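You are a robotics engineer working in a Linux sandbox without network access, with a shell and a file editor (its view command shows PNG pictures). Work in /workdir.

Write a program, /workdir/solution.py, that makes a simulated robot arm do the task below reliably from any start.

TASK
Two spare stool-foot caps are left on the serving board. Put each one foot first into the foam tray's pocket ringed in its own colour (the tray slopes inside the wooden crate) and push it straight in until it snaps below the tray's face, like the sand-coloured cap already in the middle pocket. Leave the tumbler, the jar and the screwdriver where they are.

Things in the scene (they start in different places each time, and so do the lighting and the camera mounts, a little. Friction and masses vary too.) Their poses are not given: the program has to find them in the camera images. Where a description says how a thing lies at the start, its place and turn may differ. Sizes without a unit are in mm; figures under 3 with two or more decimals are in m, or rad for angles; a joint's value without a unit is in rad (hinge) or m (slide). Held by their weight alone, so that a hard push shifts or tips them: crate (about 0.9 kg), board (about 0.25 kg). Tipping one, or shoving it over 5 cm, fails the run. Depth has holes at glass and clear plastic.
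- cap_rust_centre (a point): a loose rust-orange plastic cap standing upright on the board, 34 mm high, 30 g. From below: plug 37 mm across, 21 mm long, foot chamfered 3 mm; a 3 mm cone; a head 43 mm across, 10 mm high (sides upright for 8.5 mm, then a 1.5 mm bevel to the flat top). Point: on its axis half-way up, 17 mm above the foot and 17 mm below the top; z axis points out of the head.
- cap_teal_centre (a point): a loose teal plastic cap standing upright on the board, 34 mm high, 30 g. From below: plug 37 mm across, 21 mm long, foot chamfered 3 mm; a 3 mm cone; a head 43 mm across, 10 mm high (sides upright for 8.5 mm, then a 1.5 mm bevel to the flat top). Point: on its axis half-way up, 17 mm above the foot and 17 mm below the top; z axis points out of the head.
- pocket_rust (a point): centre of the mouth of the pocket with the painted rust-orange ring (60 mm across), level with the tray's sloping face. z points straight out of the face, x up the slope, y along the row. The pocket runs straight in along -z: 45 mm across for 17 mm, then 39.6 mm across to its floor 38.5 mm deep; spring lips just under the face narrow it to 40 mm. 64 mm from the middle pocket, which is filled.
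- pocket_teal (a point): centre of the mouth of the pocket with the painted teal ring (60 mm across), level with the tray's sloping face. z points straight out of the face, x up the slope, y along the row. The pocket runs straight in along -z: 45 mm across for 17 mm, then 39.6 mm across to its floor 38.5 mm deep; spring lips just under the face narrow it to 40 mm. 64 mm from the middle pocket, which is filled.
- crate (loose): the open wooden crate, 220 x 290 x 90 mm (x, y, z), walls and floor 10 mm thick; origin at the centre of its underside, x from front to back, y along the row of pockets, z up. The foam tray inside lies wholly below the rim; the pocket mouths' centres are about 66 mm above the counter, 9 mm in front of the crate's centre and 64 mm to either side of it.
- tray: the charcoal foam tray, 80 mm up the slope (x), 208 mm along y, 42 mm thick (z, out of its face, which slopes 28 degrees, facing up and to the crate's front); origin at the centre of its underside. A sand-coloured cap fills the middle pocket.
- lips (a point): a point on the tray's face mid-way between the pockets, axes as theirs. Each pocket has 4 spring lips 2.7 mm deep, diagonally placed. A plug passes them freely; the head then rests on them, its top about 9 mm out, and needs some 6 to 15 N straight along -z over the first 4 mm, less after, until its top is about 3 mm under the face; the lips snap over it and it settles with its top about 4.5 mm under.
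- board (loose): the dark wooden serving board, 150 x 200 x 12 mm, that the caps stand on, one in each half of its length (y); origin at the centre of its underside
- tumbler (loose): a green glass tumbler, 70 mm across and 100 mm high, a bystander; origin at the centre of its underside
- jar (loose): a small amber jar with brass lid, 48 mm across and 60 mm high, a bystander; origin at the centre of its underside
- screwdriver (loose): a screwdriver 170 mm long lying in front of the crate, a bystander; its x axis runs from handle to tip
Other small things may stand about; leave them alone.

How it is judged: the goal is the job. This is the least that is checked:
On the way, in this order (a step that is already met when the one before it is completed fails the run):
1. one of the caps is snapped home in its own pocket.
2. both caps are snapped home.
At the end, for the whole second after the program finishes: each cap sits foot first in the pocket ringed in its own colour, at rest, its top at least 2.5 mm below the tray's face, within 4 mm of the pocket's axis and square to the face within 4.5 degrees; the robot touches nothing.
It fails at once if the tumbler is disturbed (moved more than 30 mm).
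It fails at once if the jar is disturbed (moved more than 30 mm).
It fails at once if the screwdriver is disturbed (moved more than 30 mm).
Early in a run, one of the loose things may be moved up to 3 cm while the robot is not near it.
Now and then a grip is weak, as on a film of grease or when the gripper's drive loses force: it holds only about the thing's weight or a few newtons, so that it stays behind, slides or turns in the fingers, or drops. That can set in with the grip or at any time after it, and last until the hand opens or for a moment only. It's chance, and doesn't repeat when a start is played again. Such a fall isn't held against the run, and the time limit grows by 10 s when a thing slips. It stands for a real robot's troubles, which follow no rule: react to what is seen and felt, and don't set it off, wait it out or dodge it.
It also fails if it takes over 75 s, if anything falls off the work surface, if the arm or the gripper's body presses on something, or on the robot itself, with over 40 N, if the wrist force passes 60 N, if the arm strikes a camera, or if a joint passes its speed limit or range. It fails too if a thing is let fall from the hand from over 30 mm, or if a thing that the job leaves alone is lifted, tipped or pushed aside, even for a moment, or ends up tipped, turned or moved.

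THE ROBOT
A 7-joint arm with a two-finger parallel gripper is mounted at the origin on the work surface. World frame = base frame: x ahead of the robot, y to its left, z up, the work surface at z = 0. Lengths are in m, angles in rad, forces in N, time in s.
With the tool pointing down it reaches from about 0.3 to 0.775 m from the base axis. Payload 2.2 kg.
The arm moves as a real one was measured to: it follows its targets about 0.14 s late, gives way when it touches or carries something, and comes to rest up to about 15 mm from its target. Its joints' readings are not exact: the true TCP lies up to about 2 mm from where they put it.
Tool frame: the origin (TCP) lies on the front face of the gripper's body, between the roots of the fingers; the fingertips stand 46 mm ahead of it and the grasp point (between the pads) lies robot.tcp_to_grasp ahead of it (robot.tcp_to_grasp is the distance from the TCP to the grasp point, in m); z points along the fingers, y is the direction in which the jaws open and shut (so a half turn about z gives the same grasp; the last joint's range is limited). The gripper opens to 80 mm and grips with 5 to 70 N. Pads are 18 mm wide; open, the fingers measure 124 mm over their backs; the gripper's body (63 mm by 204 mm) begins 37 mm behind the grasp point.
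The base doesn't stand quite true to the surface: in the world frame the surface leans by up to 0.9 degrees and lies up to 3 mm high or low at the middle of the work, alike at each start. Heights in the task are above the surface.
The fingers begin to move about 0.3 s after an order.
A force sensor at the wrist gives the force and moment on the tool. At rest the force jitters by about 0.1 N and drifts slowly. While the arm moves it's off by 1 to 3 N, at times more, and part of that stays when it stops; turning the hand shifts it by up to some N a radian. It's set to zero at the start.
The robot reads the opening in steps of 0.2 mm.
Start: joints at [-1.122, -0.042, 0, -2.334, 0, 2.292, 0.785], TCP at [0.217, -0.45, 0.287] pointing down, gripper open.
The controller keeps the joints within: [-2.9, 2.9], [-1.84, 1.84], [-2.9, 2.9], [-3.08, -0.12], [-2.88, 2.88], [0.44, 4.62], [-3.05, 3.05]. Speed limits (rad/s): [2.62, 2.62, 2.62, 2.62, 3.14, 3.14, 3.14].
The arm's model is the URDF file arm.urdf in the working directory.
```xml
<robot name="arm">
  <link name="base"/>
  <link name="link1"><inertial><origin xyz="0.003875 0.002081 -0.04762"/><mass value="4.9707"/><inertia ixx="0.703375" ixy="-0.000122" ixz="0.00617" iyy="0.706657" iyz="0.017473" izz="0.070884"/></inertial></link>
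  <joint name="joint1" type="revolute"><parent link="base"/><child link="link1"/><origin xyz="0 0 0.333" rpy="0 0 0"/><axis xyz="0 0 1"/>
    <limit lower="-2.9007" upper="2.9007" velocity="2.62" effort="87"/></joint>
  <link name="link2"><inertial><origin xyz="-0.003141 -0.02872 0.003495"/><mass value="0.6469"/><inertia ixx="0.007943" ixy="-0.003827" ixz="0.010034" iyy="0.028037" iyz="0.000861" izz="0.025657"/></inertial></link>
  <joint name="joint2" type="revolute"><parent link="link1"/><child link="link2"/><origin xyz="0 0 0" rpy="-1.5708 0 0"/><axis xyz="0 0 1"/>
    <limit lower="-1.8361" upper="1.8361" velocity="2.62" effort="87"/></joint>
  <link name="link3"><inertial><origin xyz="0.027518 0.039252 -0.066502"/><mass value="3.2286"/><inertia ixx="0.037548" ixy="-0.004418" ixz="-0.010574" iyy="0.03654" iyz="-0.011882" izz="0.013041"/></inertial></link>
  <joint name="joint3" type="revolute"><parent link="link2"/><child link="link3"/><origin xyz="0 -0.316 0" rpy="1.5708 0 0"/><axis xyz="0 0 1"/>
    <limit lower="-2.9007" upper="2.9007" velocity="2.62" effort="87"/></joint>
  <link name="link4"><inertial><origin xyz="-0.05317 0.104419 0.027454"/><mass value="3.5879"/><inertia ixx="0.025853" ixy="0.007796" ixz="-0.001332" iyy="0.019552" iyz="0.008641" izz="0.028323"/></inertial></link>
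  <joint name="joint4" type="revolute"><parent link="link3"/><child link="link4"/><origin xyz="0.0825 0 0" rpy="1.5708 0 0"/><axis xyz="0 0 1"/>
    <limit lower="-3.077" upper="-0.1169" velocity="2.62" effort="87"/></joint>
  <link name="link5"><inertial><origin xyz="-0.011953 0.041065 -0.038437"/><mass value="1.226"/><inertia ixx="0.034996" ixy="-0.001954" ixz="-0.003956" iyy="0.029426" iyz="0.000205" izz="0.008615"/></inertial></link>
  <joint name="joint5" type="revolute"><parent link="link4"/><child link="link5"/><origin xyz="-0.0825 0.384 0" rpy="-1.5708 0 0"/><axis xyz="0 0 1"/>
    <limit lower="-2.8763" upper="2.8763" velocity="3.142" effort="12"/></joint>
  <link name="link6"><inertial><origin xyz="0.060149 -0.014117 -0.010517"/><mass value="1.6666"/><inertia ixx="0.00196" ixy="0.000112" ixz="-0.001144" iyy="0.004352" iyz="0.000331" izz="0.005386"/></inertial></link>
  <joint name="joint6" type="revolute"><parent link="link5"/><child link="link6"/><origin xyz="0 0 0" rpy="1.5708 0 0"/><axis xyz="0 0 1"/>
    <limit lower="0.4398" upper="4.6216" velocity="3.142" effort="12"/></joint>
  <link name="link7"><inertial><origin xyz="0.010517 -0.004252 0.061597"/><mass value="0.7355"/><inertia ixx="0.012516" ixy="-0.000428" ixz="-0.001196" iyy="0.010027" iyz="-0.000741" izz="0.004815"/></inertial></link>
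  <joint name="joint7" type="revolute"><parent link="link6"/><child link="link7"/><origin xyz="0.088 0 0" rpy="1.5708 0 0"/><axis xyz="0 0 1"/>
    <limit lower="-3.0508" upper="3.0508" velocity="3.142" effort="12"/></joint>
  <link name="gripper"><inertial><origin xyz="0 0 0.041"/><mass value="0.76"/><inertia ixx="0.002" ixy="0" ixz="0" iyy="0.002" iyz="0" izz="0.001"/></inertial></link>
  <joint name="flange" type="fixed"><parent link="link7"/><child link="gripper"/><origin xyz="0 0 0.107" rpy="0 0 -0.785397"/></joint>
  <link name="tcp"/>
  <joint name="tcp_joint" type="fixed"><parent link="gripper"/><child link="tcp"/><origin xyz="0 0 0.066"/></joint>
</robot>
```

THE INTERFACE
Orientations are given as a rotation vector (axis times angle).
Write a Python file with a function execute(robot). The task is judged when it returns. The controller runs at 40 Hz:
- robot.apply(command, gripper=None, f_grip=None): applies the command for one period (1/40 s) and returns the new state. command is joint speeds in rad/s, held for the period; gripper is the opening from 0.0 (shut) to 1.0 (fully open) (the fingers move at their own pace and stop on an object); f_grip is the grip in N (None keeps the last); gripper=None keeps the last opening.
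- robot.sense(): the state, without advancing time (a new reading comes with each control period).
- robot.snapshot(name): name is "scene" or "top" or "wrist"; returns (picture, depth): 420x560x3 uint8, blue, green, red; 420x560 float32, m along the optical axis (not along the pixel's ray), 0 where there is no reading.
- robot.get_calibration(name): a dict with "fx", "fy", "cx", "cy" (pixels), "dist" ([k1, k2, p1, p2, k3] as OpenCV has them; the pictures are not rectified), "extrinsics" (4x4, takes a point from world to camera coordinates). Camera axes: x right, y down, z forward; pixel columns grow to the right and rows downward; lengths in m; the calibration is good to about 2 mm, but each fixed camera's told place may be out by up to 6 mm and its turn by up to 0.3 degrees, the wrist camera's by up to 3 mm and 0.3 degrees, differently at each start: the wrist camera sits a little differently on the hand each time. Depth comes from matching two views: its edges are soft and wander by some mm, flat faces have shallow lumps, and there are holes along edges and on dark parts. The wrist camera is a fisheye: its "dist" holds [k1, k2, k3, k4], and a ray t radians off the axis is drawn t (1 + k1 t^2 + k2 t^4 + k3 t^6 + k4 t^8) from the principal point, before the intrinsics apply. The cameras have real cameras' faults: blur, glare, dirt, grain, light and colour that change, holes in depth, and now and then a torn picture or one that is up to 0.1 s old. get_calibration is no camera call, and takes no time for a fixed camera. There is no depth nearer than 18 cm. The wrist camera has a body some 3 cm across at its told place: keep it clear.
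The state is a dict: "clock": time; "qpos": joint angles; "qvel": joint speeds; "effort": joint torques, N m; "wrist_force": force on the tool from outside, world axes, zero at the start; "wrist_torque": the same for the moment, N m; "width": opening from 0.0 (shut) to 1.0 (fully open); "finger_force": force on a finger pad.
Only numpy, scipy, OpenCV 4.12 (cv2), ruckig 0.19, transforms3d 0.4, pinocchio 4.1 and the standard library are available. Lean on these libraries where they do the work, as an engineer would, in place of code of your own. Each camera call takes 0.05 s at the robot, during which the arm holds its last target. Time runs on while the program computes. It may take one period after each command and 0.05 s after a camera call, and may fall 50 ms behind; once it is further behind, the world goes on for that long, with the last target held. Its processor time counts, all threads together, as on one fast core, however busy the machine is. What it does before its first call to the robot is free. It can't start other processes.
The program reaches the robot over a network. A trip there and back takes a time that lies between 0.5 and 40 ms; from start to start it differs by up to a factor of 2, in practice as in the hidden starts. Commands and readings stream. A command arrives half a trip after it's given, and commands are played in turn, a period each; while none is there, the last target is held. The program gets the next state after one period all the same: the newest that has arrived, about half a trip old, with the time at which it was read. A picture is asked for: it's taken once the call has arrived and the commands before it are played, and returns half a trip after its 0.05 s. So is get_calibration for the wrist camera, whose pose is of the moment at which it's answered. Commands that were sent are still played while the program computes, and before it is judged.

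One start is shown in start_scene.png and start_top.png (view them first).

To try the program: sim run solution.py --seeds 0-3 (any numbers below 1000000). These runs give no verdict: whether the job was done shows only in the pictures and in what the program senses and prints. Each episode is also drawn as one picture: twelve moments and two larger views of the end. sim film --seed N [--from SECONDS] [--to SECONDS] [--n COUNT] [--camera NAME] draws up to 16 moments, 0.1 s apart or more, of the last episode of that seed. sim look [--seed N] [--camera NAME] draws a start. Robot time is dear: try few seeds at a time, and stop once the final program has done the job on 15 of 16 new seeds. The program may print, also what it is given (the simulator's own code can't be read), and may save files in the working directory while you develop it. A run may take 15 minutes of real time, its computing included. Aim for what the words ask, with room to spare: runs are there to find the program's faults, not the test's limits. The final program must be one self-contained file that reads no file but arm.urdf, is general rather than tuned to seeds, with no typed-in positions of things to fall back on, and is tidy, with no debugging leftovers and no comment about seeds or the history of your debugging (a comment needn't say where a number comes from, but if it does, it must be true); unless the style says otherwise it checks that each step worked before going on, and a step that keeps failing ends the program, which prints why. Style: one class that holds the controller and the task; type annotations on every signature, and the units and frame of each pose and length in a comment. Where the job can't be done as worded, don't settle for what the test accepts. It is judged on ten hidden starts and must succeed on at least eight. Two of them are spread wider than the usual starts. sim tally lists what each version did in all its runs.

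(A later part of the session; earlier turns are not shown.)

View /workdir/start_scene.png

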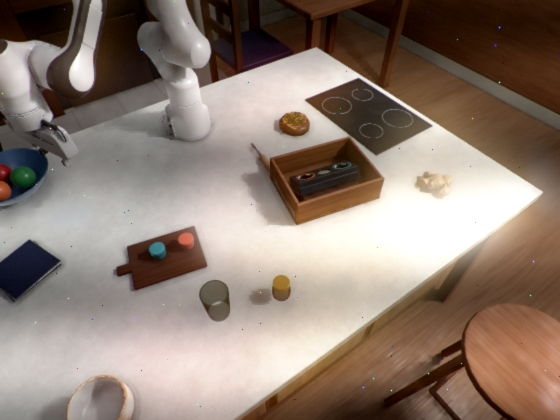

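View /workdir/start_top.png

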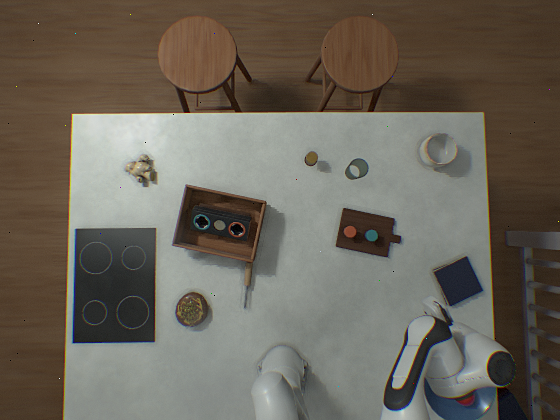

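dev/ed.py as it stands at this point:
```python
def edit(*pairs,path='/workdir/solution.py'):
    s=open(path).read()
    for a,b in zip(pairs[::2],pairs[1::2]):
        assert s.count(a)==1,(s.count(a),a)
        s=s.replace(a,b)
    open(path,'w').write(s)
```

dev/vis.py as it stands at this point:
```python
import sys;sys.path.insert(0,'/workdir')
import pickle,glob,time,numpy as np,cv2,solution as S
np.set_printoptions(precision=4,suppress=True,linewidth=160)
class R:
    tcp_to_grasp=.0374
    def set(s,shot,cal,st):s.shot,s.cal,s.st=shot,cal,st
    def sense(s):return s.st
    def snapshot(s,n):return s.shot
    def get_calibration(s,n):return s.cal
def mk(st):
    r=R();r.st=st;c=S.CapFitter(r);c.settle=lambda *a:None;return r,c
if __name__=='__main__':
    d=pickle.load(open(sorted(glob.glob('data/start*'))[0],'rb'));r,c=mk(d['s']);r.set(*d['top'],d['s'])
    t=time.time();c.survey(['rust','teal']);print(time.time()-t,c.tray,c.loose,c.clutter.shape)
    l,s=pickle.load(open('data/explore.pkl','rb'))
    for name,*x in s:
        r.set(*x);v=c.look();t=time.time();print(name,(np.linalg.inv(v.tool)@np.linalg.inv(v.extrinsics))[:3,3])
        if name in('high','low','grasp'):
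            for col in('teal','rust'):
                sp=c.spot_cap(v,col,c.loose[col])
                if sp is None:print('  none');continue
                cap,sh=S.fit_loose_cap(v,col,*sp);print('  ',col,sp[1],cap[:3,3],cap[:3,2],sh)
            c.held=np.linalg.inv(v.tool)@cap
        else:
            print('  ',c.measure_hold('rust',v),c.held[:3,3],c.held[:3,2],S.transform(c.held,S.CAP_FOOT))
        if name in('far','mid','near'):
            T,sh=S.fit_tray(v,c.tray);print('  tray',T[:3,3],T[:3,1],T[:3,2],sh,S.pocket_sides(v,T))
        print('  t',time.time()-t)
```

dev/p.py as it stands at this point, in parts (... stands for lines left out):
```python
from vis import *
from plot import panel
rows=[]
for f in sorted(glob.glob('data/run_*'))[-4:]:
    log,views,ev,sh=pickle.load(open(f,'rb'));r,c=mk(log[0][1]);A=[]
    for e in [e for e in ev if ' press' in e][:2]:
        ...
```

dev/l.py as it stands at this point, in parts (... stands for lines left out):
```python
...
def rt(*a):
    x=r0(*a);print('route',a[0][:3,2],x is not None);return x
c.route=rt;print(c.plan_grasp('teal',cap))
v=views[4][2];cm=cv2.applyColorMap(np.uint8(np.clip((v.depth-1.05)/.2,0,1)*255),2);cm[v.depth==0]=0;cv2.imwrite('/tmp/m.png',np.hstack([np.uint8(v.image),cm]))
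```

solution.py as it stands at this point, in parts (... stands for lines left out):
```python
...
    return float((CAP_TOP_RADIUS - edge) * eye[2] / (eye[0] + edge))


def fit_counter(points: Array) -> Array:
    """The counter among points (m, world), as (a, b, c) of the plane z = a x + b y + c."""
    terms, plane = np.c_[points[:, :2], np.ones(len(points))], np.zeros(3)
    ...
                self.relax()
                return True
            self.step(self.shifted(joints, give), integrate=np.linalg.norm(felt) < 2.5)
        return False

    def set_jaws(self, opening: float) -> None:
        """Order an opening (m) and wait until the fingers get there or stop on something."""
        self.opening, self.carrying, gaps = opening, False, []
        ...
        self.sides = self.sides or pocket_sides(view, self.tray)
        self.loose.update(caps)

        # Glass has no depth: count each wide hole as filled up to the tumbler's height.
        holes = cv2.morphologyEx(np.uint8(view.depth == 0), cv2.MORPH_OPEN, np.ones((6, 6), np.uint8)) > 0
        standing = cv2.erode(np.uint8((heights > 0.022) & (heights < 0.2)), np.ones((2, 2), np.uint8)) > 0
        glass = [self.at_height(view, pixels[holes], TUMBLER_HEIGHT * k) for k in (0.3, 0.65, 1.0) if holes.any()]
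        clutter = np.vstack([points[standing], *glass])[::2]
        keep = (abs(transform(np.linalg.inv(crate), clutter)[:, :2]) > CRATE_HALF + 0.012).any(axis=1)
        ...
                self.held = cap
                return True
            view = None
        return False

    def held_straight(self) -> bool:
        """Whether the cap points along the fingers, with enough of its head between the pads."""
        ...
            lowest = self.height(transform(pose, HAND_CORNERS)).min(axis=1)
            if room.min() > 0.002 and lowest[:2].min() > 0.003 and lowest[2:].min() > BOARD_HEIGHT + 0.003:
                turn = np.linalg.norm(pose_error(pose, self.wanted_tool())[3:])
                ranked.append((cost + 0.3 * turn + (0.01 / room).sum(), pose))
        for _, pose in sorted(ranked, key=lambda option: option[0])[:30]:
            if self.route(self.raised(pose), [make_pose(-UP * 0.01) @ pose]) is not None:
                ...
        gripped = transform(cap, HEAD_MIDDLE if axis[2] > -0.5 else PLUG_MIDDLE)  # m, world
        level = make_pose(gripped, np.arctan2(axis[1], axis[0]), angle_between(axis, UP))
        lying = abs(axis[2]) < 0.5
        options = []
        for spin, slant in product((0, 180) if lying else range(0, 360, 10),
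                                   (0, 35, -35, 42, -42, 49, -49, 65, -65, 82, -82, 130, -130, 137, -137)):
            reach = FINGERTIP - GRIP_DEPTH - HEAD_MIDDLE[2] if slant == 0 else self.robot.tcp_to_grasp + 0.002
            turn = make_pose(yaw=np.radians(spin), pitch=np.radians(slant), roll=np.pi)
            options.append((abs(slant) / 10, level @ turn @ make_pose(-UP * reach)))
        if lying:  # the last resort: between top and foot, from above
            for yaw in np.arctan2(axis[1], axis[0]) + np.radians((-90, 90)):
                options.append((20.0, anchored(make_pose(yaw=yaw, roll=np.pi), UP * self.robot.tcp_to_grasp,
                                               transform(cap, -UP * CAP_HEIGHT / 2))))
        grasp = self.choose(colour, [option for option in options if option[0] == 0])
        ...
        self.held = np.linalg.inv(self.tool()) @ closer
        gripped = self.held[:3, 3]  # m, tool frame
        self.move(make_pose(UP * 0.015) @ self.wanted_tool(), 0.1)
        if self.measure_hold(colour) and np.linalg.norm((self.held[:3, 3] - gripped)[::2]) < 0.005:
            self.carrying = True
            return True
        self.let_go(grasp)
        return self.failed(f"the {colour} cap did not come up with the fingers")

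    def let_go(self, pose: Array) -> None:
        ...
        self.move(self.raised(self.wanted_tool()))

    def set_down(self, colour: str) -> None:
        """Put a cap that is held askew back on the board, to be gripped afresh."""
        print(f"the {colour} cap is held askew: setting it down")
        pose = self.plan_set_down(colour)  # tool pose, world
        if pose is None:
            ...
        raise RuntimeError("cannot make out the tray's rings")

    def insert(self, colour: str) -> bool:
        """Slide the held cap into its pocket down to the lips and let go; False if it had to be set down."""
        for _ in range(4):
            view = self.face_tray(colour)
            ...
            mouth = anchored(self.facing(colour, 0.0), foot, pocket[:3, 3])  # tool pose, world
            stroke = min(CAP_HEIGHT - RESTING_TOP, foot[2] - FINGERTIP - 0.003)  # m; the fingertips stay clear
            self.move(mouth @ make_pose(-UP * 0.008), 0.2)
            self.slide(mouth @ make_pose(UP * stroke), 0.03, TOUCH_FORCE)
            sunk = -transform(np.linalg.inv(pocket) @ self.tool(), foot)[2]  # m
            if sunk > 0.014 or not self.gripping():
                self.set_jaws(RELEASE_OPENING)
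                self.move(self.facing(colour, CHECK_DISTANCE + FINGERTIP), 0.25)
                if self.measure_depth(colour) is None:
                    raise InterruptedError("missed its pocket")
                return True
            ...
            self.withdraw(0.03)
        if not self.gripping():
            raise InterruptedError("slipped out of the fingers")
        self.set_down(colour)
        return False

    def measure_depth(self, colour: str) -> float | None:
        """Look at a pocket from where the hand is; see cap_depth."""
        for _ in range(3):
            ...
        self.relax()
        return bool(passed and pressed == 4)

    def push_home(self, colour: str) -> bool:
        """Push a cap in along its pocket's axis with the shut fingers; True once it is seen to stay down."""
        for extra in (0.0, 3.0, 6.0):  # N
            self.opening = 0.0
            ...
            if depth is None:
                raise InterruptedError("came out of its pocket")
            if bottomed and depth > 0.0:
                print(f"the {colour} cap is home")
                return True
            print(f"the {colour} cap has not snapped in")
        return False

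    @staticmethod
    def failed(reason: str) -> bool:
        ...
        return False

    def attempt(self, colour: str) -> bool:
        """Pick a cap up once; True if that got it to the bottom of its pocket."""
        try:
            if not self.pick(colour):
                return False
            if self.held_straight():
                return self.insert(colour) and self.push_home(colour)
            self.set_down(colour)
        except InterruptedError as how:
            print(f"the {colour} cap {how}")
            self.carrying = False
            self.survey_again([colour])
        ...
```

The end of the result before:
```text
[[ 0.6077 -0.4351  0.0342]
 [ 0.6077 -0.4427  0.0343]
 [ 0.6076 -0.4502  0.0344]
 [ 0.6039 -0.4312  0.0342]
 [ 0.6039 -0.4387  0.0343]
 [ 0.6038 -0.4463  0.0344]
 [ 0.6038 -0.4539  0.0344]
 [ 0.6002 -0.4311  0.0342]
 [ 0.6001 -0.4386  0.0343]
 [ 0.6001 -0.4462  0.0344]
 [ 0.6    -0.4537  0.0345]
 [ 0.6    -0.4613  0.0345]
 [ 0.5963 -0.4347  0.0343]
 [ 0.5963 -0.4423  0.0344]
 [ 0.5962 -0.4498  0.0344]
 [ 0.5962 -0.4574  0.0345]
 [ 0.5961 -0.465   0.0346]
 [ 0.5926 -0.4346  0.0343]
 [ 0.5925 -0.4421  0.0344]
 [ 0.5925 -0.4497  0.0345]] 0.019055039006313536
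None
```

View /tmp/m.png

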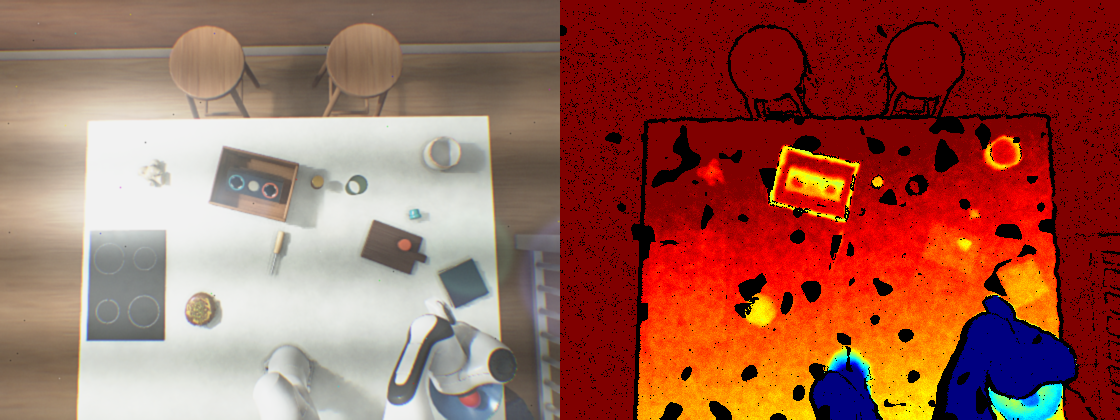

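```bash
cd /workdir/dev; python3 - <<'E'
from ed import edit
edit('''        # Glass has no depth: count each wide hole as filled up to the tumbler's height.
        holes = cv2.morphologyEx(np.uint8(view.depth == 0), cv2.MORPH_OPEN, np.ones((6, 6), np.uint8)) > 0
''','''        holes = find_glass(view, abs(heights) < 0.005)
''','''def fit_counter(''','''def find_glass(view: View, counter: Array) -> Array:
    """The tumbler's mask: pixels that have no depth and are greener than those of the mask `counter`."""
    blue, green, red = np.moveaxis(view.image / np.median(view.image[counter][::9], axis=0), -1, 0)
    glass = (view.depth == 0) & (green > 1.03 * np.maximum(red, blue))
    return cv2.morphologyEx(np.uint8(glass), cv2.MORPH_OPEN, np.ones((3, 3), np.uint8)) > 0


def fit_counter(''',
'options.append((abs(slant) / 10, level','options.append((abs(slant) / 20 + 10 * np.ceil(abs(slant) / 50), level',
'options.append((20.0, anchored','options.append((30.0, anchored',
'''        options = []
        for spin, slant in''','''        options = []  # a slant (degrees) costs one regrip, or more if the hand cannot lean so far
        for spin, slant in''')
E
cd ..; python3 dev/l.py | tail -6; cat > dev/t.py <<'E'
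from vis import *
A=[];seen=set()
for f in sorted(glob.glob('data/run_*')):
    log,views,ev,sh=pickle.load(open(f,'rb'))
    if ev[0][:24] in seen:continue
    seen.add(ev[0][:24]);v=views[0][2];im=v.image.copy();v.image=np.float32(v.image);r,c=mk(log[0][1]);c.look=lambda *a:v;c.survey(['rust','teal'])
    for P,col in((c.clutter,(255,0,255)),(S.crate_points(c.tray)[:196],(0,255,255))):
        for x,y in np.int32(S.project(v,P)+.5):cv2.circle(im,(x,y),0,col)
    A.append(im[100:340,110:510])
A=A[-20:]
while len(A)%4:A.append(A[0]*0)
cv2.imwrite('/tmp/m.png',np.vstack([np.hstack(A[i:i+4]) for i in range(0,len(A),4)]))
E
python3 dev/t.py
```

View /tmp/m.png

```text
[] 0.019055039006313536
route [ 0.5062  0.0836 -0.8583] True
[[ 0.8469  0.1629  0.5062  0.5264]
 [ 0.1399 -0.9866  0.0836 -0.4863]
 [ 0.5131 -0.     -0.8583  0.0571]
 [ 0.      0.      0.      1.    ]]
```

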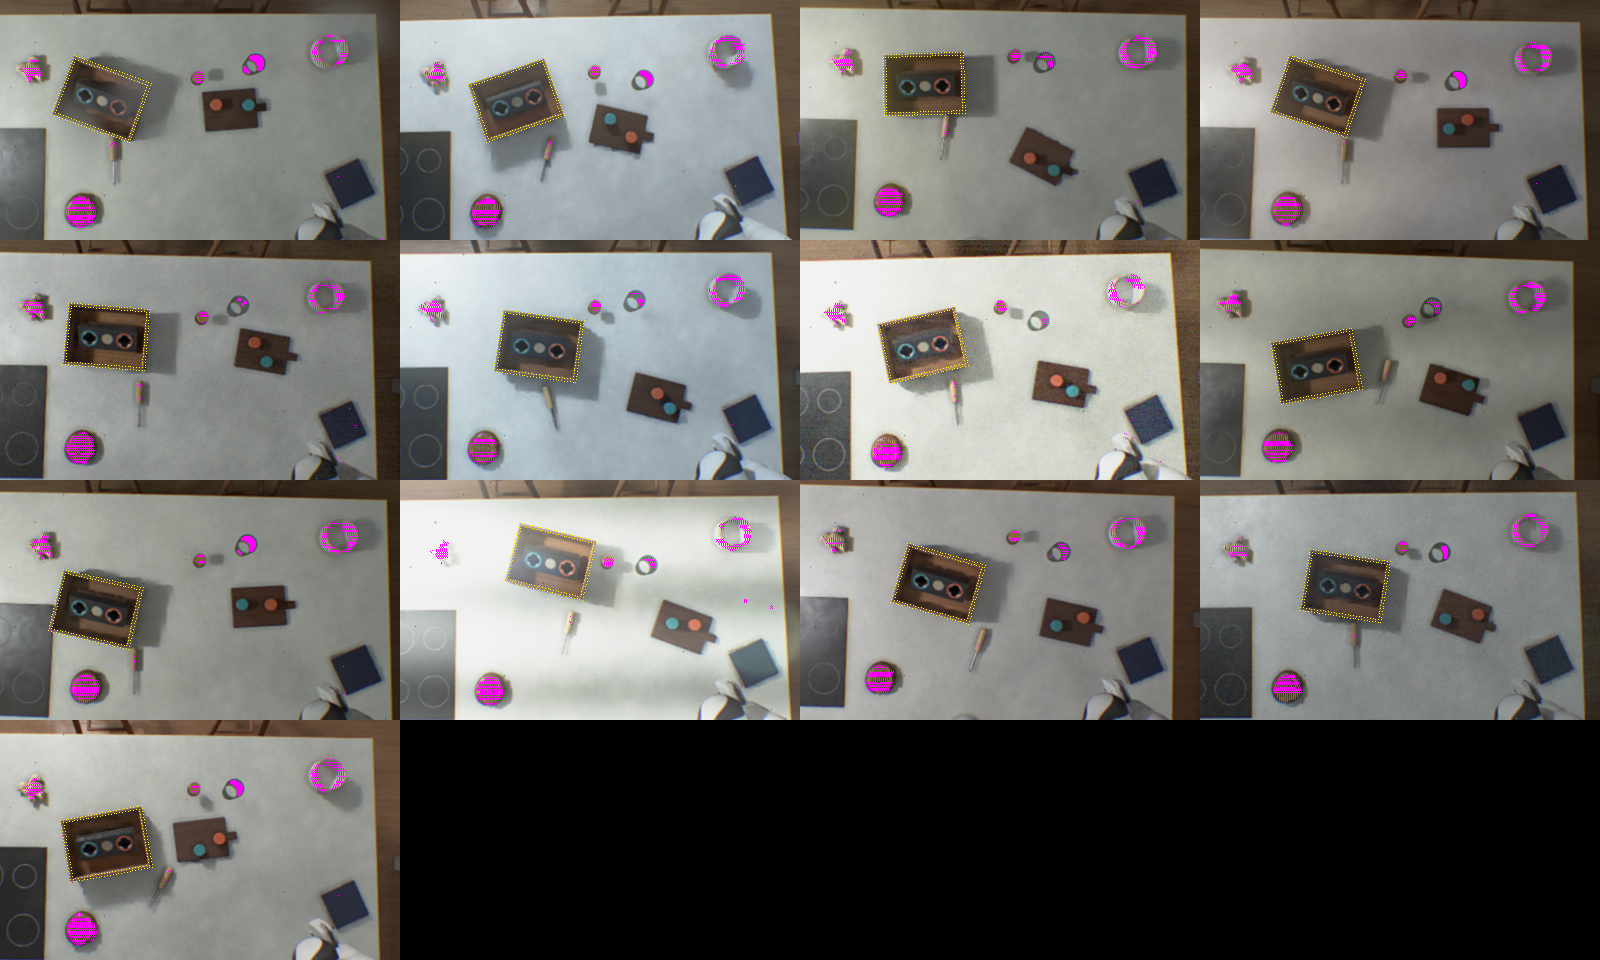

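```bash
cd /workdir/dev; python3 - <<'E'
from ed import edit
s=open('../solution.py').read()
def between(a,b):return s[s.index(a):s.index(b)]
edit(between('''    """The tumbler's mask''','def fit_counter('),
'''    """The pixels of the tumbler, whose depth is no use: the largest patch greener than the mask `counter`."""
    blue, green, red = np.moveaxis(cv2.blur(view.image, (3, 3)) / np.median(view.image[counter][::9], axis=0), -1, 0)
    tinted = (green > 1.03 * np.maximum(red, blue)) & (0.3 < green) & (green < 0.85) & (blue < 1.25 * red)
    count, labels, stats, _ = cv2.connectedComponentsWithStats(np.uint8(tinted))
    return np.argwhere(labels == (stats[1:, cv2.CC_STAT_AREA].argmax() + 1 if count > 1 else -1))[:, ::-1]


''','holes = find_glass','tumbler = find_glass','pixels[holes]','tumbler','if holes.any()','if len(tumbler)',
'''                ranked.append((cost + 0.3 * turn + (0.01 / room).sum(), pose))''',
'''                tight = max(0.0, 1 - room[3:].min() / 0.035)  # things may have shifted since the survey
                ranked.append((cost + 0.3 * turn + (0.01 / room).sum() + 4 * tight, pose))''',
'''        if self.measure_hold(colour) and np.linalg.norm((self.held[:3, 3] - gripped)[::2]) < 0.005:
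''','''        if (self.measure_hold(colour) and np.linalg.norm((self.held[:3, 3] - gripped)[::2]) < 0.005
                and self.state["finger_force"] > 0.5 * GRIP_FORCE):
''','cap did not come up with the fingers','cap did not come up firmly held',
'''            self.slide(mouth @ make_pose(UP * stroke), 0.03, TOUCH_FORCE)
''','''            centring = (foot - transform(self.held, PLUG_MIDDLE)) * (1, 1, 0)  # m, tool frame
            self.slide(mouth @ make_pose(UP * stroke + centring), 0.03, TOUCH_FORCE)
            if not self.gripping():
                break
''','if sunk > 0.014 or not self.gripping():','if sunk > 0.014:',
'''    def push_home(self, colour: str) -> bool:
        """Push a cap in along its pocket's axis with the shut fingers; True once it is seen to stay down."""''',
'''    def push_home(self, colour: str) -> None:
        """Push a cap in along its pocket's axis with the shut fingers until it is seen to stay down."""''',
'''cap is home")
                return True
            print(f"the {colour} cap has not snapped in")
        return False
''','''cap is home")
                return
            print(f"the {colour} cap has not snapped in")
        raise RuntimeError(f"the {colour} cap will not snap in")
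''',
between('''        """Pick a cap up once''','    def run('),
'''        """Pick a cap up once, unless it has fallen into its pocket; True if it ends up home."""
        seated = transform(self.pocket(colour), UP * RESTING_TOP) + CAP_MIDDLE  # m, world, as spot_caps sees it
        try:
            if np.linalg.norm(self.loose[colour] - seated) < 0.014:
                self.face_tray(colour)
            elif not self.pick(colour):
                return False
            elif not (self.held_straight() and self.insert(colour)):
                self.set_down(colour)
                return False
            self.push_home(colour)
            return True
        except InterruptedError as how:
            print(f"the {colour} cap {how}")
            self.carrying = False
            self.survey_again([colour])
            return False

''','''fingers")
        self.set_down(colour)
        return False
''','''fingers")
        return False
''','False if it had to be set down.','False if it needs a fresh grip.',
'''Put a cap that is held askew back on the board, to be gripped afresh."""
        print(f"the {colour} cap is held askew: setting it down")''','''Put the held cap back on the board."""
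        print(f"setting the {colour} cap down to grip it afresh")''')
E
cd ..; python3 dev/t.py; cat > dev/o.py <<'E'
from vis import *
full=[];empty=[]
for f in sorted(glob.glob('data/run_*')):
    log,views,ev,sh=pickle.load(open(f,'rb'))
    for e in ev:
        t,n=e.split()[:2]
        if n!='measure_depth':continue
        tt,_,v,tray,_,loose,_=min(views,key=lambda x:abs(x[0]-float(t)));v.image=np.float32(v.image);T,s=S.fit_tray(v,tray)
        for side in(-1,1):
            rr=np.arange(0,.014,.001);b,g,r=np.median(S.sample(v,S.project(v,S.transform(T,np.c_[-rr,rr*0+side*.064,rr*0]))[None])[0],0);full.append(int((b-r)*side))
print(sorted(full))
E
python3 dev/o.py; cat solution.py | sed -n '/^class/,$p' | sed -n '/# -.* perception/,$p'; awk 'length>120' solution.py
```

View /tmp/m.png

```text
[-7, -6, -5, -4, -2, -1, -1, -1, -1, -1, 0, 0, 0, 0, 0, 0, 0, 0, 0, 0, 0, 0, 0, 0, 1, 1, 1, 1, 1, 2, 2, 37, 38, 40, 40, 42, 43, 46, 47, 50, 53, 54, 57, 59, 60, 61, 63, 71, 72, 73, 74, 74, 75, 76, 76, 77, 77, 78, 78, 79, 81, 83, 87, 88, 90, 90, 92, 96, 96, 98, 100, 101, 101, 102, 103, 106, 106, 107, 107, 117, 117, 118, 120, 120, 121, 123, 127, 129, 130, 132, 133, 136, 138, 138, 141, 143, 144, 145, 146, 148, 149, 149, 152, 152, 152, 154]
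    # -------------------------------------------------------- perception

    def height(self, points: Array) -> Array:
        """The heights (m) of points (m, world) above the counter."""
        return points[..., 2] - points[..., :2] @ self.counter[:2] - self.counter[2]

    def raised(self, pose: Array) -> Array:
        """The tool pose (world) at travel height straight above or below `pose` (world)."""
        return make_pose(UP * (TRAVEL_HEIGHT - self.height(pose[:3, 3]))) @ pose

    def at_height(self, view: View, pixels: ArrayLike, height: float) -> Array:
        """The points (m, world) that these pixels show if they lie `height` (m) above the counter."""
        directions, above = rays(view, pixels), self.height(view.eye)
        descent = np.maximum(above - self.height(view.eye + directions), 1e-3)
        return view.eye + directions * ((above - height) / descent)[:, None]

    def look(self, camera: str = "wrist") -> View:
        """Take a picture at rest.  `eye` is the camera's place (m, world), `tool` the tool's pose (world)."""
        self.settle()
        picture, depth = self.robot.snapshot(camera)
        lens = self.robot.get_calibration(camera)
        self.state = self.robot.sense()
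        extrinsics = np.array(lens["extrinsics"])
        return View(image=cv2.GaussianBlur(np.float32(picture), (0, 0), 0.7), depth=depth,
                    matrix=np.array([[lens["fx"], 0, lens["cx"]], [0, lens["fy"], lens["cy"]], [0, 0, 1]]),
                    dist=np.array(lens["dist"]), fisheye=camera == "wrist", extrinsics=extrinsics,
                    eye=np.linalg.inv(extrinsics)[:3, 3], tool=self.tool())

    def spot_caps(self, view: View, colour: str) -> Iterator[tuple[Array, Array]]:
        """The masks and middles (m, world) of blobs like a cap of this colour, the best-coloured first."""
        tints = tint(view.image, colour)
        brush = cv2.getStructuringElement(cv2.MORPH_ELLIPSE, (17, 17) if view.fisheye else (5, 5))
        solid = cv2.morphologyEx(cv2.blur(tints, (3, 3)), cv2.MORPH_OPEN, brush)
        unseen = solid.copy()
        for _ in range(12):
            _, peak, _, (column, row) = cv2.minMaxLoc(unseen)
            if peak < MIN_TINT[colour]:
                break
            labels = cv2.connectedComponents(np.uint8(solid > EDGE_TINT[colour] * peak))[1]
            mask = np.uint8(labels == labels[row, column])
            unseen[cv2.dilate(mask, brush) > 0] = 0
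            pixels = cv2.findNonZero(mask)[:, 0]
            pixels = pixels[::1 + len(pixels) // 1000]
            depths = view.depth[pixels[:, 1], pixels[:, 0]]
            surface = (view.eye + rays(view, pixels) * depths[:, None])[depths > 0]
            top = np.median(self.height(surface)) if len(surface) > 0.3 * len(pixels) else BOARD_HEIGHT + CAP_HEIGHT
            spots = self.at_height(view, pixels, top + CAP_MIDDLE[2])
            middle, (narrow, wide) = spots.mean(axis=0), sorted(cv2.minAreaRect(np.float32(spots[:, :2]))[1])
            if 0.02 < top < 0.11 and narrow > 0.028 and wide < 0.068 and 0.25 < np.hypot(*middle[:2]) < 0.85:
                yield mask, middle

    def find_caps(self, view: View, colours: Sequence[str]) -> dict[str, Array] | None:
        """The middles (m, world) of the caps of these colours, told from other things by where they are.

        At first the two stand together on the board; later a cap is where nothing else was.
        """
        for middles in product(*([middle for _, middle in self.spot_caps(view, c)] for c in colours)):
            if self.loose:
                likely = all((np.linalg.norm((self.clutter - m)[:, :2], axis=1) < 0.012).sum() < 5 for m in middles)
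            else:
                likely = np.linalg.norm(middles[0] - middles[1]) < BOARD_DIAGONAL and all(
                    abs(self.height(m) - CAP_MIDDLE[2] - BOARD_HEIGHT - CAP_HEIGHT) < 0.02 for m in middles)
            if likely:
                return dict(zip(colours, middles))
        return None

    def survey(self, colours: Sequence[str]) -> None:
        """From above, find the counter, the crate, the caps of these colours and the things to avoid."""
        for _ in range(5):
            view = self.look("top")
            pixels = np.indices(view.depth.shape)[::-1].transpose(1, 2, 0)
            points = view.eye + rays(view, pixels).reshape(view.image.shape) * view.depth[..., None]
            self.counter = fit_counter(points[view.depth > 0][::11])
            heights = self.height(points)
            crate = find_crate(points, heights)
            caps = self.find_caps(view, colours)
            if crate is not None and caps is not None:
                break
        else:
            raise RuntimeError("cannot find the " + ("crate" if crate is None else " and ".join(colours) + " cap"))
        crate[2, 3] -= self.height(crate[:3, 3])
        self.tray = crate @ TRAY_IN_CRATE
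        self.sides = self.sides or pocket_sides(view, self.tray)
        self.loose.update(caps)

        tumbler = find_glass(view, abs(heights) < 0.005)
        standing = cv2.erode(np.uint8((heights > 0.022) & (heights < 0.2)), np.ones((2, 2), np.uint8)) > 0
        glass = [self.at_height(view, tumbler, TUMBLER_HEIGHT * k) for k in (0.3, 0.65, 1.0) if len(tumbler)]
        clutter = np.vstack([points[standing], *glass])[::2]
        keep = (abs(transform(np.linalg.inv(crate), clutter)[:, :2]) > CRATE_HALF + 0.012).any(axis=1)
        for middle in self.loose.values():
            keep &= np.linalg.norm(clutter[:, :2] - middle[:2], axis=1) > 0.038
        self.clutter = clutter[keep]

    def survey_again(self, colours: Sequence[str]) -> None:
        """Move the arm out of the top camera's way and survey."""
        self.travel(self.forward(self.home))
        self.survey(colours)

    def locate_cap(self, colour: str) -> Array | None:
        """Look at a loose cap from close by; its pose (world), or None if that cannot be made out."""
        for turn in (0.0, -0.5, 0.7):  # of the hand, for another side of the cap
            middle = self.loose[colour]
            self.travel(make_pose(middle + UP * 0.16, np.arctan2(middle[1], middle[0]) / 2 + turn, roll=np.pi))
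            view = self.look()
            spotted = next((s for s in self.spot_caps(view, colour) if np.linalg.norm(s[1] - middle) < 0.1), None)
            if spotted is not None:
                cap, share = fit_loose_cap(view, colour, *spotted)
                self.loose[colour] = spotted[1]
                if share > GOOD_FIT and np.linalg.norm((spotted[1] - middle)[:2]) < 0.025:
                    return cap
            elif turn < 0:
                self.survey_again([colour])
        return None

    def locate_tray(self, view: View) -> bool:
        """Bring the tray's pose and its colours up to date from a wrist picture, if it shows there."""
        tray, share = fit_tray(view, self.tray)
        if share > GOOD_FIT:
            self.tray, self.sides = tray, pocket_sides(view, tray)
        return share > GOOD_FIT

    def pocket(self, colour: str) -> Array:
        """The pose (world) of a pocket's mouth, axes as the tray's."""
        return self.tray @ make_pose((0, self.sides[colour] * POCKET_PITCH, 0))

    def gripping(self) -> bool:
        """Whether the fingers have stopped on something as wide as a cap."""
        return 0.030 < self.gap() < 0.050

    def measure_hold(self, colour: str, view: View | None = None) -> bool:
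        """Bring the cap's pose in the hand up to date; False if it is not seen between the pads."""
        for _ in range(2):
            if not self.gripping():
                break
            view = view or self.look()
            pivot = transform(self.held, HEAD_MIDDLE)  # m, tool frame
            fits = []
            for turn, slip in product((0.0, -0.45, 0.45), (0.0, 0.006)):
                guess = anchored(make_pose(pitch=turn) @ self.held, HEAD_MIDDLE, pivot + UP * slip)
                play = 4 if fits else 1  # the first guess is that the cap has stayed put
                spread = [0.001 * play, 0.001, 0.001 * play, 0.005, 0.04 * play, 0.005]
                fits.append(fit_cap(view, colour, guess, spread, 5 + 2 * play, held=True))
                if fits[0][1] > 0.8:
                    break
            cap, share = max(fits, key=lambda fit: fit[1] + 0.1 * (fit is fits[0]))
            if share > GOOD_FIT:
                self.held = cap
                return True
            view = None
        return False

    def held_straight(self) -> bool:
        """Whether the cap points along the fingers, with enough of its head between the pads."""
        x, _, z = self.held[:3, 3]  # m, tool frame
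        return angle_between(self.held[:3, 2], -UP) < np.radians(9) and abs(x) < 0.007 and z < FINGERTIP - 0.003

    # ---------------------------------------------------------- planning

    def choose(self, colour: str, options: list[tuple[float, Array]]) -> Array | None:
        """Of (cost, tool pose in world) options, the cheapest and roomiest that the arm can reach."""
        others = [middle + circle(CAP_RADIUS, z, 16) for name, middle in self.loose.items()
                  if name != colour for z in (0.0, 0.015)]
        points = np.vstack([self.clutter, crate_points(self.tray), *others])
        points = points[np.linalg.norm(points - options[0][1][:3, 3], axis=1) < 0.25]
        centres, halves = HAND_BOXES[:, :1], HAND_BOXES[:, 1:]
        ranked = []
        for cost, pose in options:
            if angle_between(pose[:3, 2], -UP) > np.radians(52):
                continue
            outside = np.maximum(abs(transform(np.linalg.inv(pose), points) - centres) - halves, 0.0)
            room = np.sqrt((outside ** 2).sum(axis=-1).min(axis=1, initial=0.06 ** 2))  # m, for each box
            lowest = self.height(transform(pose, HAND_CORNERS)).min(axis=1)
            if room.min() > 0.002 and lowest[:2].min() > 0.003 and lowest[2:].min() > BOARD_HEIGHT + 0.003:
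                turn = np.linalg.norm(pose_error(pose, self.wanted_tool())[3:])
                tight = max(0.0, 1 - room[3:].min() / 0.035)  # things may have shifted since the survey
                ranked.append((cost + 0.3 * turn + (0.01 / room).sum() + 4 * tight, pose))
        for _, pose in sorted(ranked, key=lambda option: option[0])[:30]:
            if self.route(self.raised(pose), [make_pose(-UP * 0.01) @ pose]) is not None:
                return pose
        return None

    def plan_grasp(self, colour: str, cap: Array) -> Array | None:
        """A tool pose (world) that grips the cap at pose `cap` (world), if possible end-on by its head."""
        axis = cap[:3, 2]
        gripped = transform(cap, HEAD_MIDDLE if axis[2] > -0.5 else PLUG_MIDDLE)  # m, world
        level = make_pose(gripped, np.arctan2(axis[1], axis[0]), angle_between(axis, UP))
        lying = abs(axis[2]) < 0.5
        options = []  # a slant (degrees) costs one regrip, or more if the hand cannot lean so far
        for spin, slant in product((0, 180) if lying else range(0, 360, 10),
                                   (0, 35, -35, 42, -42, 49, -49, 65, -65, 82, -82, 130, -130, 137, -137)):
            reach = FINGERTIP - GRIP_DEPTH - HEAD_MIDDLE[2] if slant == 0 else self.robot.tcp_to_grasp + 0.002
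            turn = make_pose(yaw=np.radians(spin), pitch=np.radians(slant), roll=np.pi)
            options.append((abs(slant) / 20 + 10 * np.ceil(abs(slant) / 50), level @ turn @ make_pose(-UP * reach)))
        if lying:  # the last resort: between top and foot, from above
            for yaw in np.arctan2(axis[1], axis[0]) + np.radians((-90, 90)):
                options.append((30.0, anchored(make_pose(yaw=yaw, roll=np.pi), UP * self.robot.tcp_to_grasp,
                                               transform(cap, -UP * CAP_HEIGHT / 2))))
        grasp = self.choose(colour, [option for option in options if option[0] == 0])
        return self.choose(colour, options) if grasp is None else grasp

    def plan_set_down(self, colour: str) -> Array | None:
        """A tool pose (world) that rests the held cap where it first stood: upright, or else lying."""
        stand, axis, options = self.stands[colour], self.held[:3, 2], []
        slant = np.arctan2(axis[0], -axis[2])  # of the cap in the hand, about the jaws' direction
        for pitch, yaw in product((-slant, np.pi / 2 - slant, -np.pi / 2 - slant, 0.0), range(0, 360, 15)):
            pose = make_pose(yaw=np.radians(yaw), pitch=pitch, roll=np.pi)
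            head = pose[:3, :3] @ axis  # the cap's axis, world
            if angle_between(head, UP) < np.radians(6):
                cost, rise = 0.0, CAP_HEIGHT + CAP_MIDDLE[2]
            elif abs(head[2]) < 0.16:  # a lying cap is easiest to pick up with its head towards the robot
                cost, rise = 10 + 2 * head[:2] @ stand[:2], CAP_RADIUS
            else:
                continue
            options.append((cost, anchored(pose, transform(self.held, CAP_MIDDLE), stand + UP * rise)))
        return self.choose(colour, options)

    # -------------------------------------------------------------- task

    def pick(self, colour: str) -> bool:
        """Find a cap, grip its head and lift it just clear; True if it came along."""
        self.opening = PICK_OPENING
        cap = self.locate_cap(colour)  # pose, world
        grasp = None if cap is None else self.plan_grasp(colour, cap)  # tool pose, world
        if grasp is None:
            self.loose[colour] = self.loose.pop(colour)  # the other cap goes first: it may be in the way
            return self.failed(f"cannot {'make out' if cap is None else 'get at'} the {colour} cap where it lies")

        hover = make_pose(UP * 0.04) @ grasp
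        self.travel(hover, [grasp])
        closer, share = fit_cap(self.look(), colour, cap, [0.003] * 3 + [0.005] * 3)
        if share < GOOD_FIT:
            return self.failed(f"the {colour} cap is no longer as it was seen")
        self.stands.setdefault(colour, transform(closer, CAP_FOOT))
        grasp = make_pose(closer[:3, 3] - cap[:3, 3]) @ grasp
        self.set_jaws(PICK_OPENING)
        self.move(make_pose(UP * 0.02) @ grasp)
        if self.slide(grasp, 0.05, TOUCH_FORCE):
            self.move(hover)
            return self.failed(f"the fingers met something beside the {colour} cap")

        self.set_jaws(0.0)
        self.held = np.linalg.inv(self.tool()) @ closer
        gripped = self.held[:3, 3]  # m, tool frame
        self.move(make_pose(UP * 0.015) @ self.wanted_tool(), 0.1)
        if (self.measure_hold(colour) and np.linalg.norm((self.held[:3, 3] - gripped)[::2]) < 0.005
                and self.state["finger_force"] > 0.5 * GRIP_FORCE):
            self.carrying = True
            return True
        self.let_go(grasp)
        return self.failed(f"the {colour} cap did not come up firmly held")

    def let_go(self, pose: Array) -> None:
        """Lower what is held until it stands or the tool is at `pose` (world); open and rise."""
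        if self.gripping():
            self.slide(pose, 0.03, 0.5 * TOUCH_FORCE)
        self.set_jaws(PICK_OPENING)
        self.move(self.raised(self.wanted_tool()))

    def set_down(self, colour: str) -> None:
        """Put the held cap back on the board."""
        print(f"setting the {colour} cap down to grip it afresh")
        pose = self.plan_set_down(colour)  # tool pose, world
        if pose is None:
            raise RuntimeError(f"there is no room to set the {colour} cap down")
        self.travel(make_pose(UP * 0.015) @ pose, [pose])
        self.loose[colour] = transform(pose @ self.held, CAP_MIDDLE)
        self.let_go(make_pose(-UP * 0.005) @ pose)

    def facing(self, colour: str, distance: float) -> Array:
        """The tool pose (world) square to the tray, with the TCP `distance` (m) out from a pocket."""
        return self.pocket(colour) @ make_pose(UP * distance, roll=np.pi)

    def leaning(self, colour: str, distance: float) -> Array:
        """The tool pose (world) for pushing, with the fingertips `distance` (m) out from a pocket."""
        pocket = self.pocket(colour)
        return anchored(pocket @ make_pose(pitch=TRAY_SLOPE - PUSH_TILT, roll=np.pi),
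                        PUSH_POINT, transform(pocket, UP * distance))

    def working_poses(self, colour: str) -> list[Array]:
        """The deepest tool poses (world) of inserting and of pushing at a pocket."""
        return [self.facing(colour, FINGERTIP), self.leaning(colour, 0.0)]

    def face_tray(self, colour: str) -> View:
        """Go before a pocket and locate the tray; return the picture that showed it."""
        for attempt in range(4):
            if attempt == 2:
                self.survey_again([])
            for last in (False, True):  # the crate may have moved, and call for a second look
                self.travel(self.facing(colour, TRAY_STANDOFF + 0.04 * (attempt % 2)), self.working_poses(colour))
                view = self.look()
                if not self.locate_tray(view):
                    break
                aside = np.linalg.norm(transform(np.linalg.inv(self.pocket(colour)), view.tool[:3, 3])[:2])  # m
                if last or (aside < 0.045 and self.effort(self.wanted[-1][0], self.working_poses(colour)) < EASY_EFFORT):
                    return view
        raise RuntimeError("cannot make out the tray's rings")

    def insert(self, colour: str) -> bool:
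        """Slide the held cap into its pocket down to the lips and let go; False if it needs a fresh grip."""
        for _ in range(4):
            view = self.face_tray(colour)
            if not (self.measure_hold(colour, view) and self.held_straight()):
                break
            pocket, foot = self.pocket(colour), transform(self.held, CAP_FOOT)  # pose, world; m, tool frame
            mouth = anchored(self.facing(colour, 0.0), foot, pocket[:3, 3])  # tool pose, world
            stroke = min(CAP_HEIGHT - RESTING_TOP, foot[2] - FINGERTIP - 0.003)  # m; the fingertips stay clear
            self.move(mouth @ make_pose(-UP * 0.008), 0.2)
            centring = (foot - transform(self.held, PLUG_MIDDLE)) * (1, 1, 0)  # m, tool frame
            self.slide(mouth @ make_pose(UP * stroke + centring), 0.03, TOUCH_FORCE)
            if not self.gripping():
                break
            sunk = -transform(np.linalg.inv(pocket) @ self.tool(), foot)[2]  # m
            if sunk > 0.014:
                self.set_jaws(RELEASE_OPENING)
                self.move(self.facing(colour, CHECK_DISTANCE + FINGERTIP), 0.25)
                if self.measure_depth(colour) is None:
                    raise InterruptedError("missed its pocket")
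                return True
            print(f"the {colour} cap caught at the pocket's mouth")
            self.withdraw(0.03)
        if not self.gripping():
            raise InterruptedError("slipped out of the fingers")
        return False

    def measure_depth(self, colour: str) -> float | None:
        """Look at a pocket from where the hand is; see cap_depth."""
        for _ in range(3):
            view = self.look()
            if self.locate_tray(view):
                break
        return cap_depth(view, colour, self.pocket(colour))

    def press(self, pocket: Array, extra: float) -> bool:
        """Press along the axis of the pocket at pose `pocket` (world), allowing `extra` force (N).

        Returns True if the cap went below the face and bottomed out.  The crate slides easily,
        so depth is judged by height, and a hard push is leant down the slope to hold it in place.
        """
        rest, start = self.settle(0.0008), self.wanted_tool()
        peak, pressed, passed = 0.0, 0, False  # N; periods; whether the lips' hardest part is over
        lean, touched = 0.0, -np.inf  # m, down the slope; m, of the fingers above the mouth on meeting the cap
        for joints in self.line(make_pose(-0.055 * pocket[:3, 2]) @ start, 0.02):
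            force = (self.state["wrist_force"] - rest) @ pocket[:3, 2]
            above = transform(self.tool(), PUSH_POINT)[2] - pocket[2, 3]
            touched = max(touched, above) if force > 4.0 else touched
            passed = above < np.clip(touched - 0.007, -0.001, 0.003)
            peak = peak if passed else max(peak, force)
            limit = np.clip(peak, BOTTOM_FORCE, 1.5 * BOTTOM_FORCE) if passed else PUSH_FORCE
            pressed = pressed + 1 if force > limit + extra else 0
            if pressed == 4:
                break
            lean += 0.2 * (0.0004 * max(force - 3.0, 0.0) - lean)
            self.step(self.shifted(joints, -lean * pocket[:3, 0]), integrate=max(peak, force) < 2.5)
        self.relax()
        return bool(passed and pressed == 4)

    def push_home(self, colour: str) -> None:
        """Push a cap in along its pocket's axis with the shut fingers until it is seen to stay down."""
        for extra in (0.0, 3.0, 6.0):  # N
            self.opening = 0.0
            self.move(self.leaning(colour, 0.022), 0.2)
            self.set_jaws(0.0)
            bottomed = self.press(self.pocket(colour), extra)
            self.move(self.leaning(colour, CHECK_DISTANCE), 0.25)
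            depth = self.measure_depth(colour)
            if depth is None:
                raise InterruptedError("came out of its pocket")
            if bottomed and depth > 0.0:
                print(f"the {colour} cap is home")
                return
            print(f"the {colour} cap has not snapped in")
        raise RuntimeError(f"the {colour} cap will not snap in")

    @staticmethod
    def failed(reason: str) -> bool:
        """Say why a step failed, and return False for it."""
        print(reason)
        return False

    def attempt(self, colour: str) -> bool:
        """Pick a cap up once, unless it has fallen into its pocket; True if it ends up home."""
        seated = transform(self.pocket(colour), UP * RESTING_TOP) + CAP_MIDDLE  # m, world, as spot_caps sees it
        try:
            if np.linalg.norm(self.loose[colour] - seated) < 0.014:
                self.face_tray(colour)
            elif not self.pick(colour):
                return False
            elif not (self.held_straight() and self.insert(colour)):
                self.set_down(colour)
                return False
            self.push_home(colour)
            return True
        except InterruptedError as how:
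            print(f"the {colour} cap {how}")
            self.carrying = False
            self.survey_again([colour])
            return False

    def run(self) -> None:
        """Do the job, the cap nearer the crate first, or print why it cannot be done."""
        try:
            self.survey(list(MIN_TINT))
            self.loose = dict(sorted(self.loose.items(), key=lambda cap: np.linalg.norm(cap[1] - self.tray[:3, 3])))
            attempts = dict.fromkeys(self.loose, 0)
            while self.loose:
                colour = next(iter(self.loose))
                if attempts[colour] == ATTEMPTS:
                    raise RuntimeError(f"the {colour} cap is not home after {ATTEMPTS} attempts")
                attempts[colour] += 1
                if self.attempt(colour):
                    del self.loose[colour]
            print("done: both caps are home")
        except RuntimeError as reason:
            print(f"stopped: {reason}")
            self.relax()
            self.settle()


def execute(robot: Any) -> None:
    """Entry point."""
    CapFitter(robot).run()
                if last or (aside < 0.045 and self.effort(self.wanted[-1][0], self.working_poses(colour)) < EASY_EFFORT):
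```

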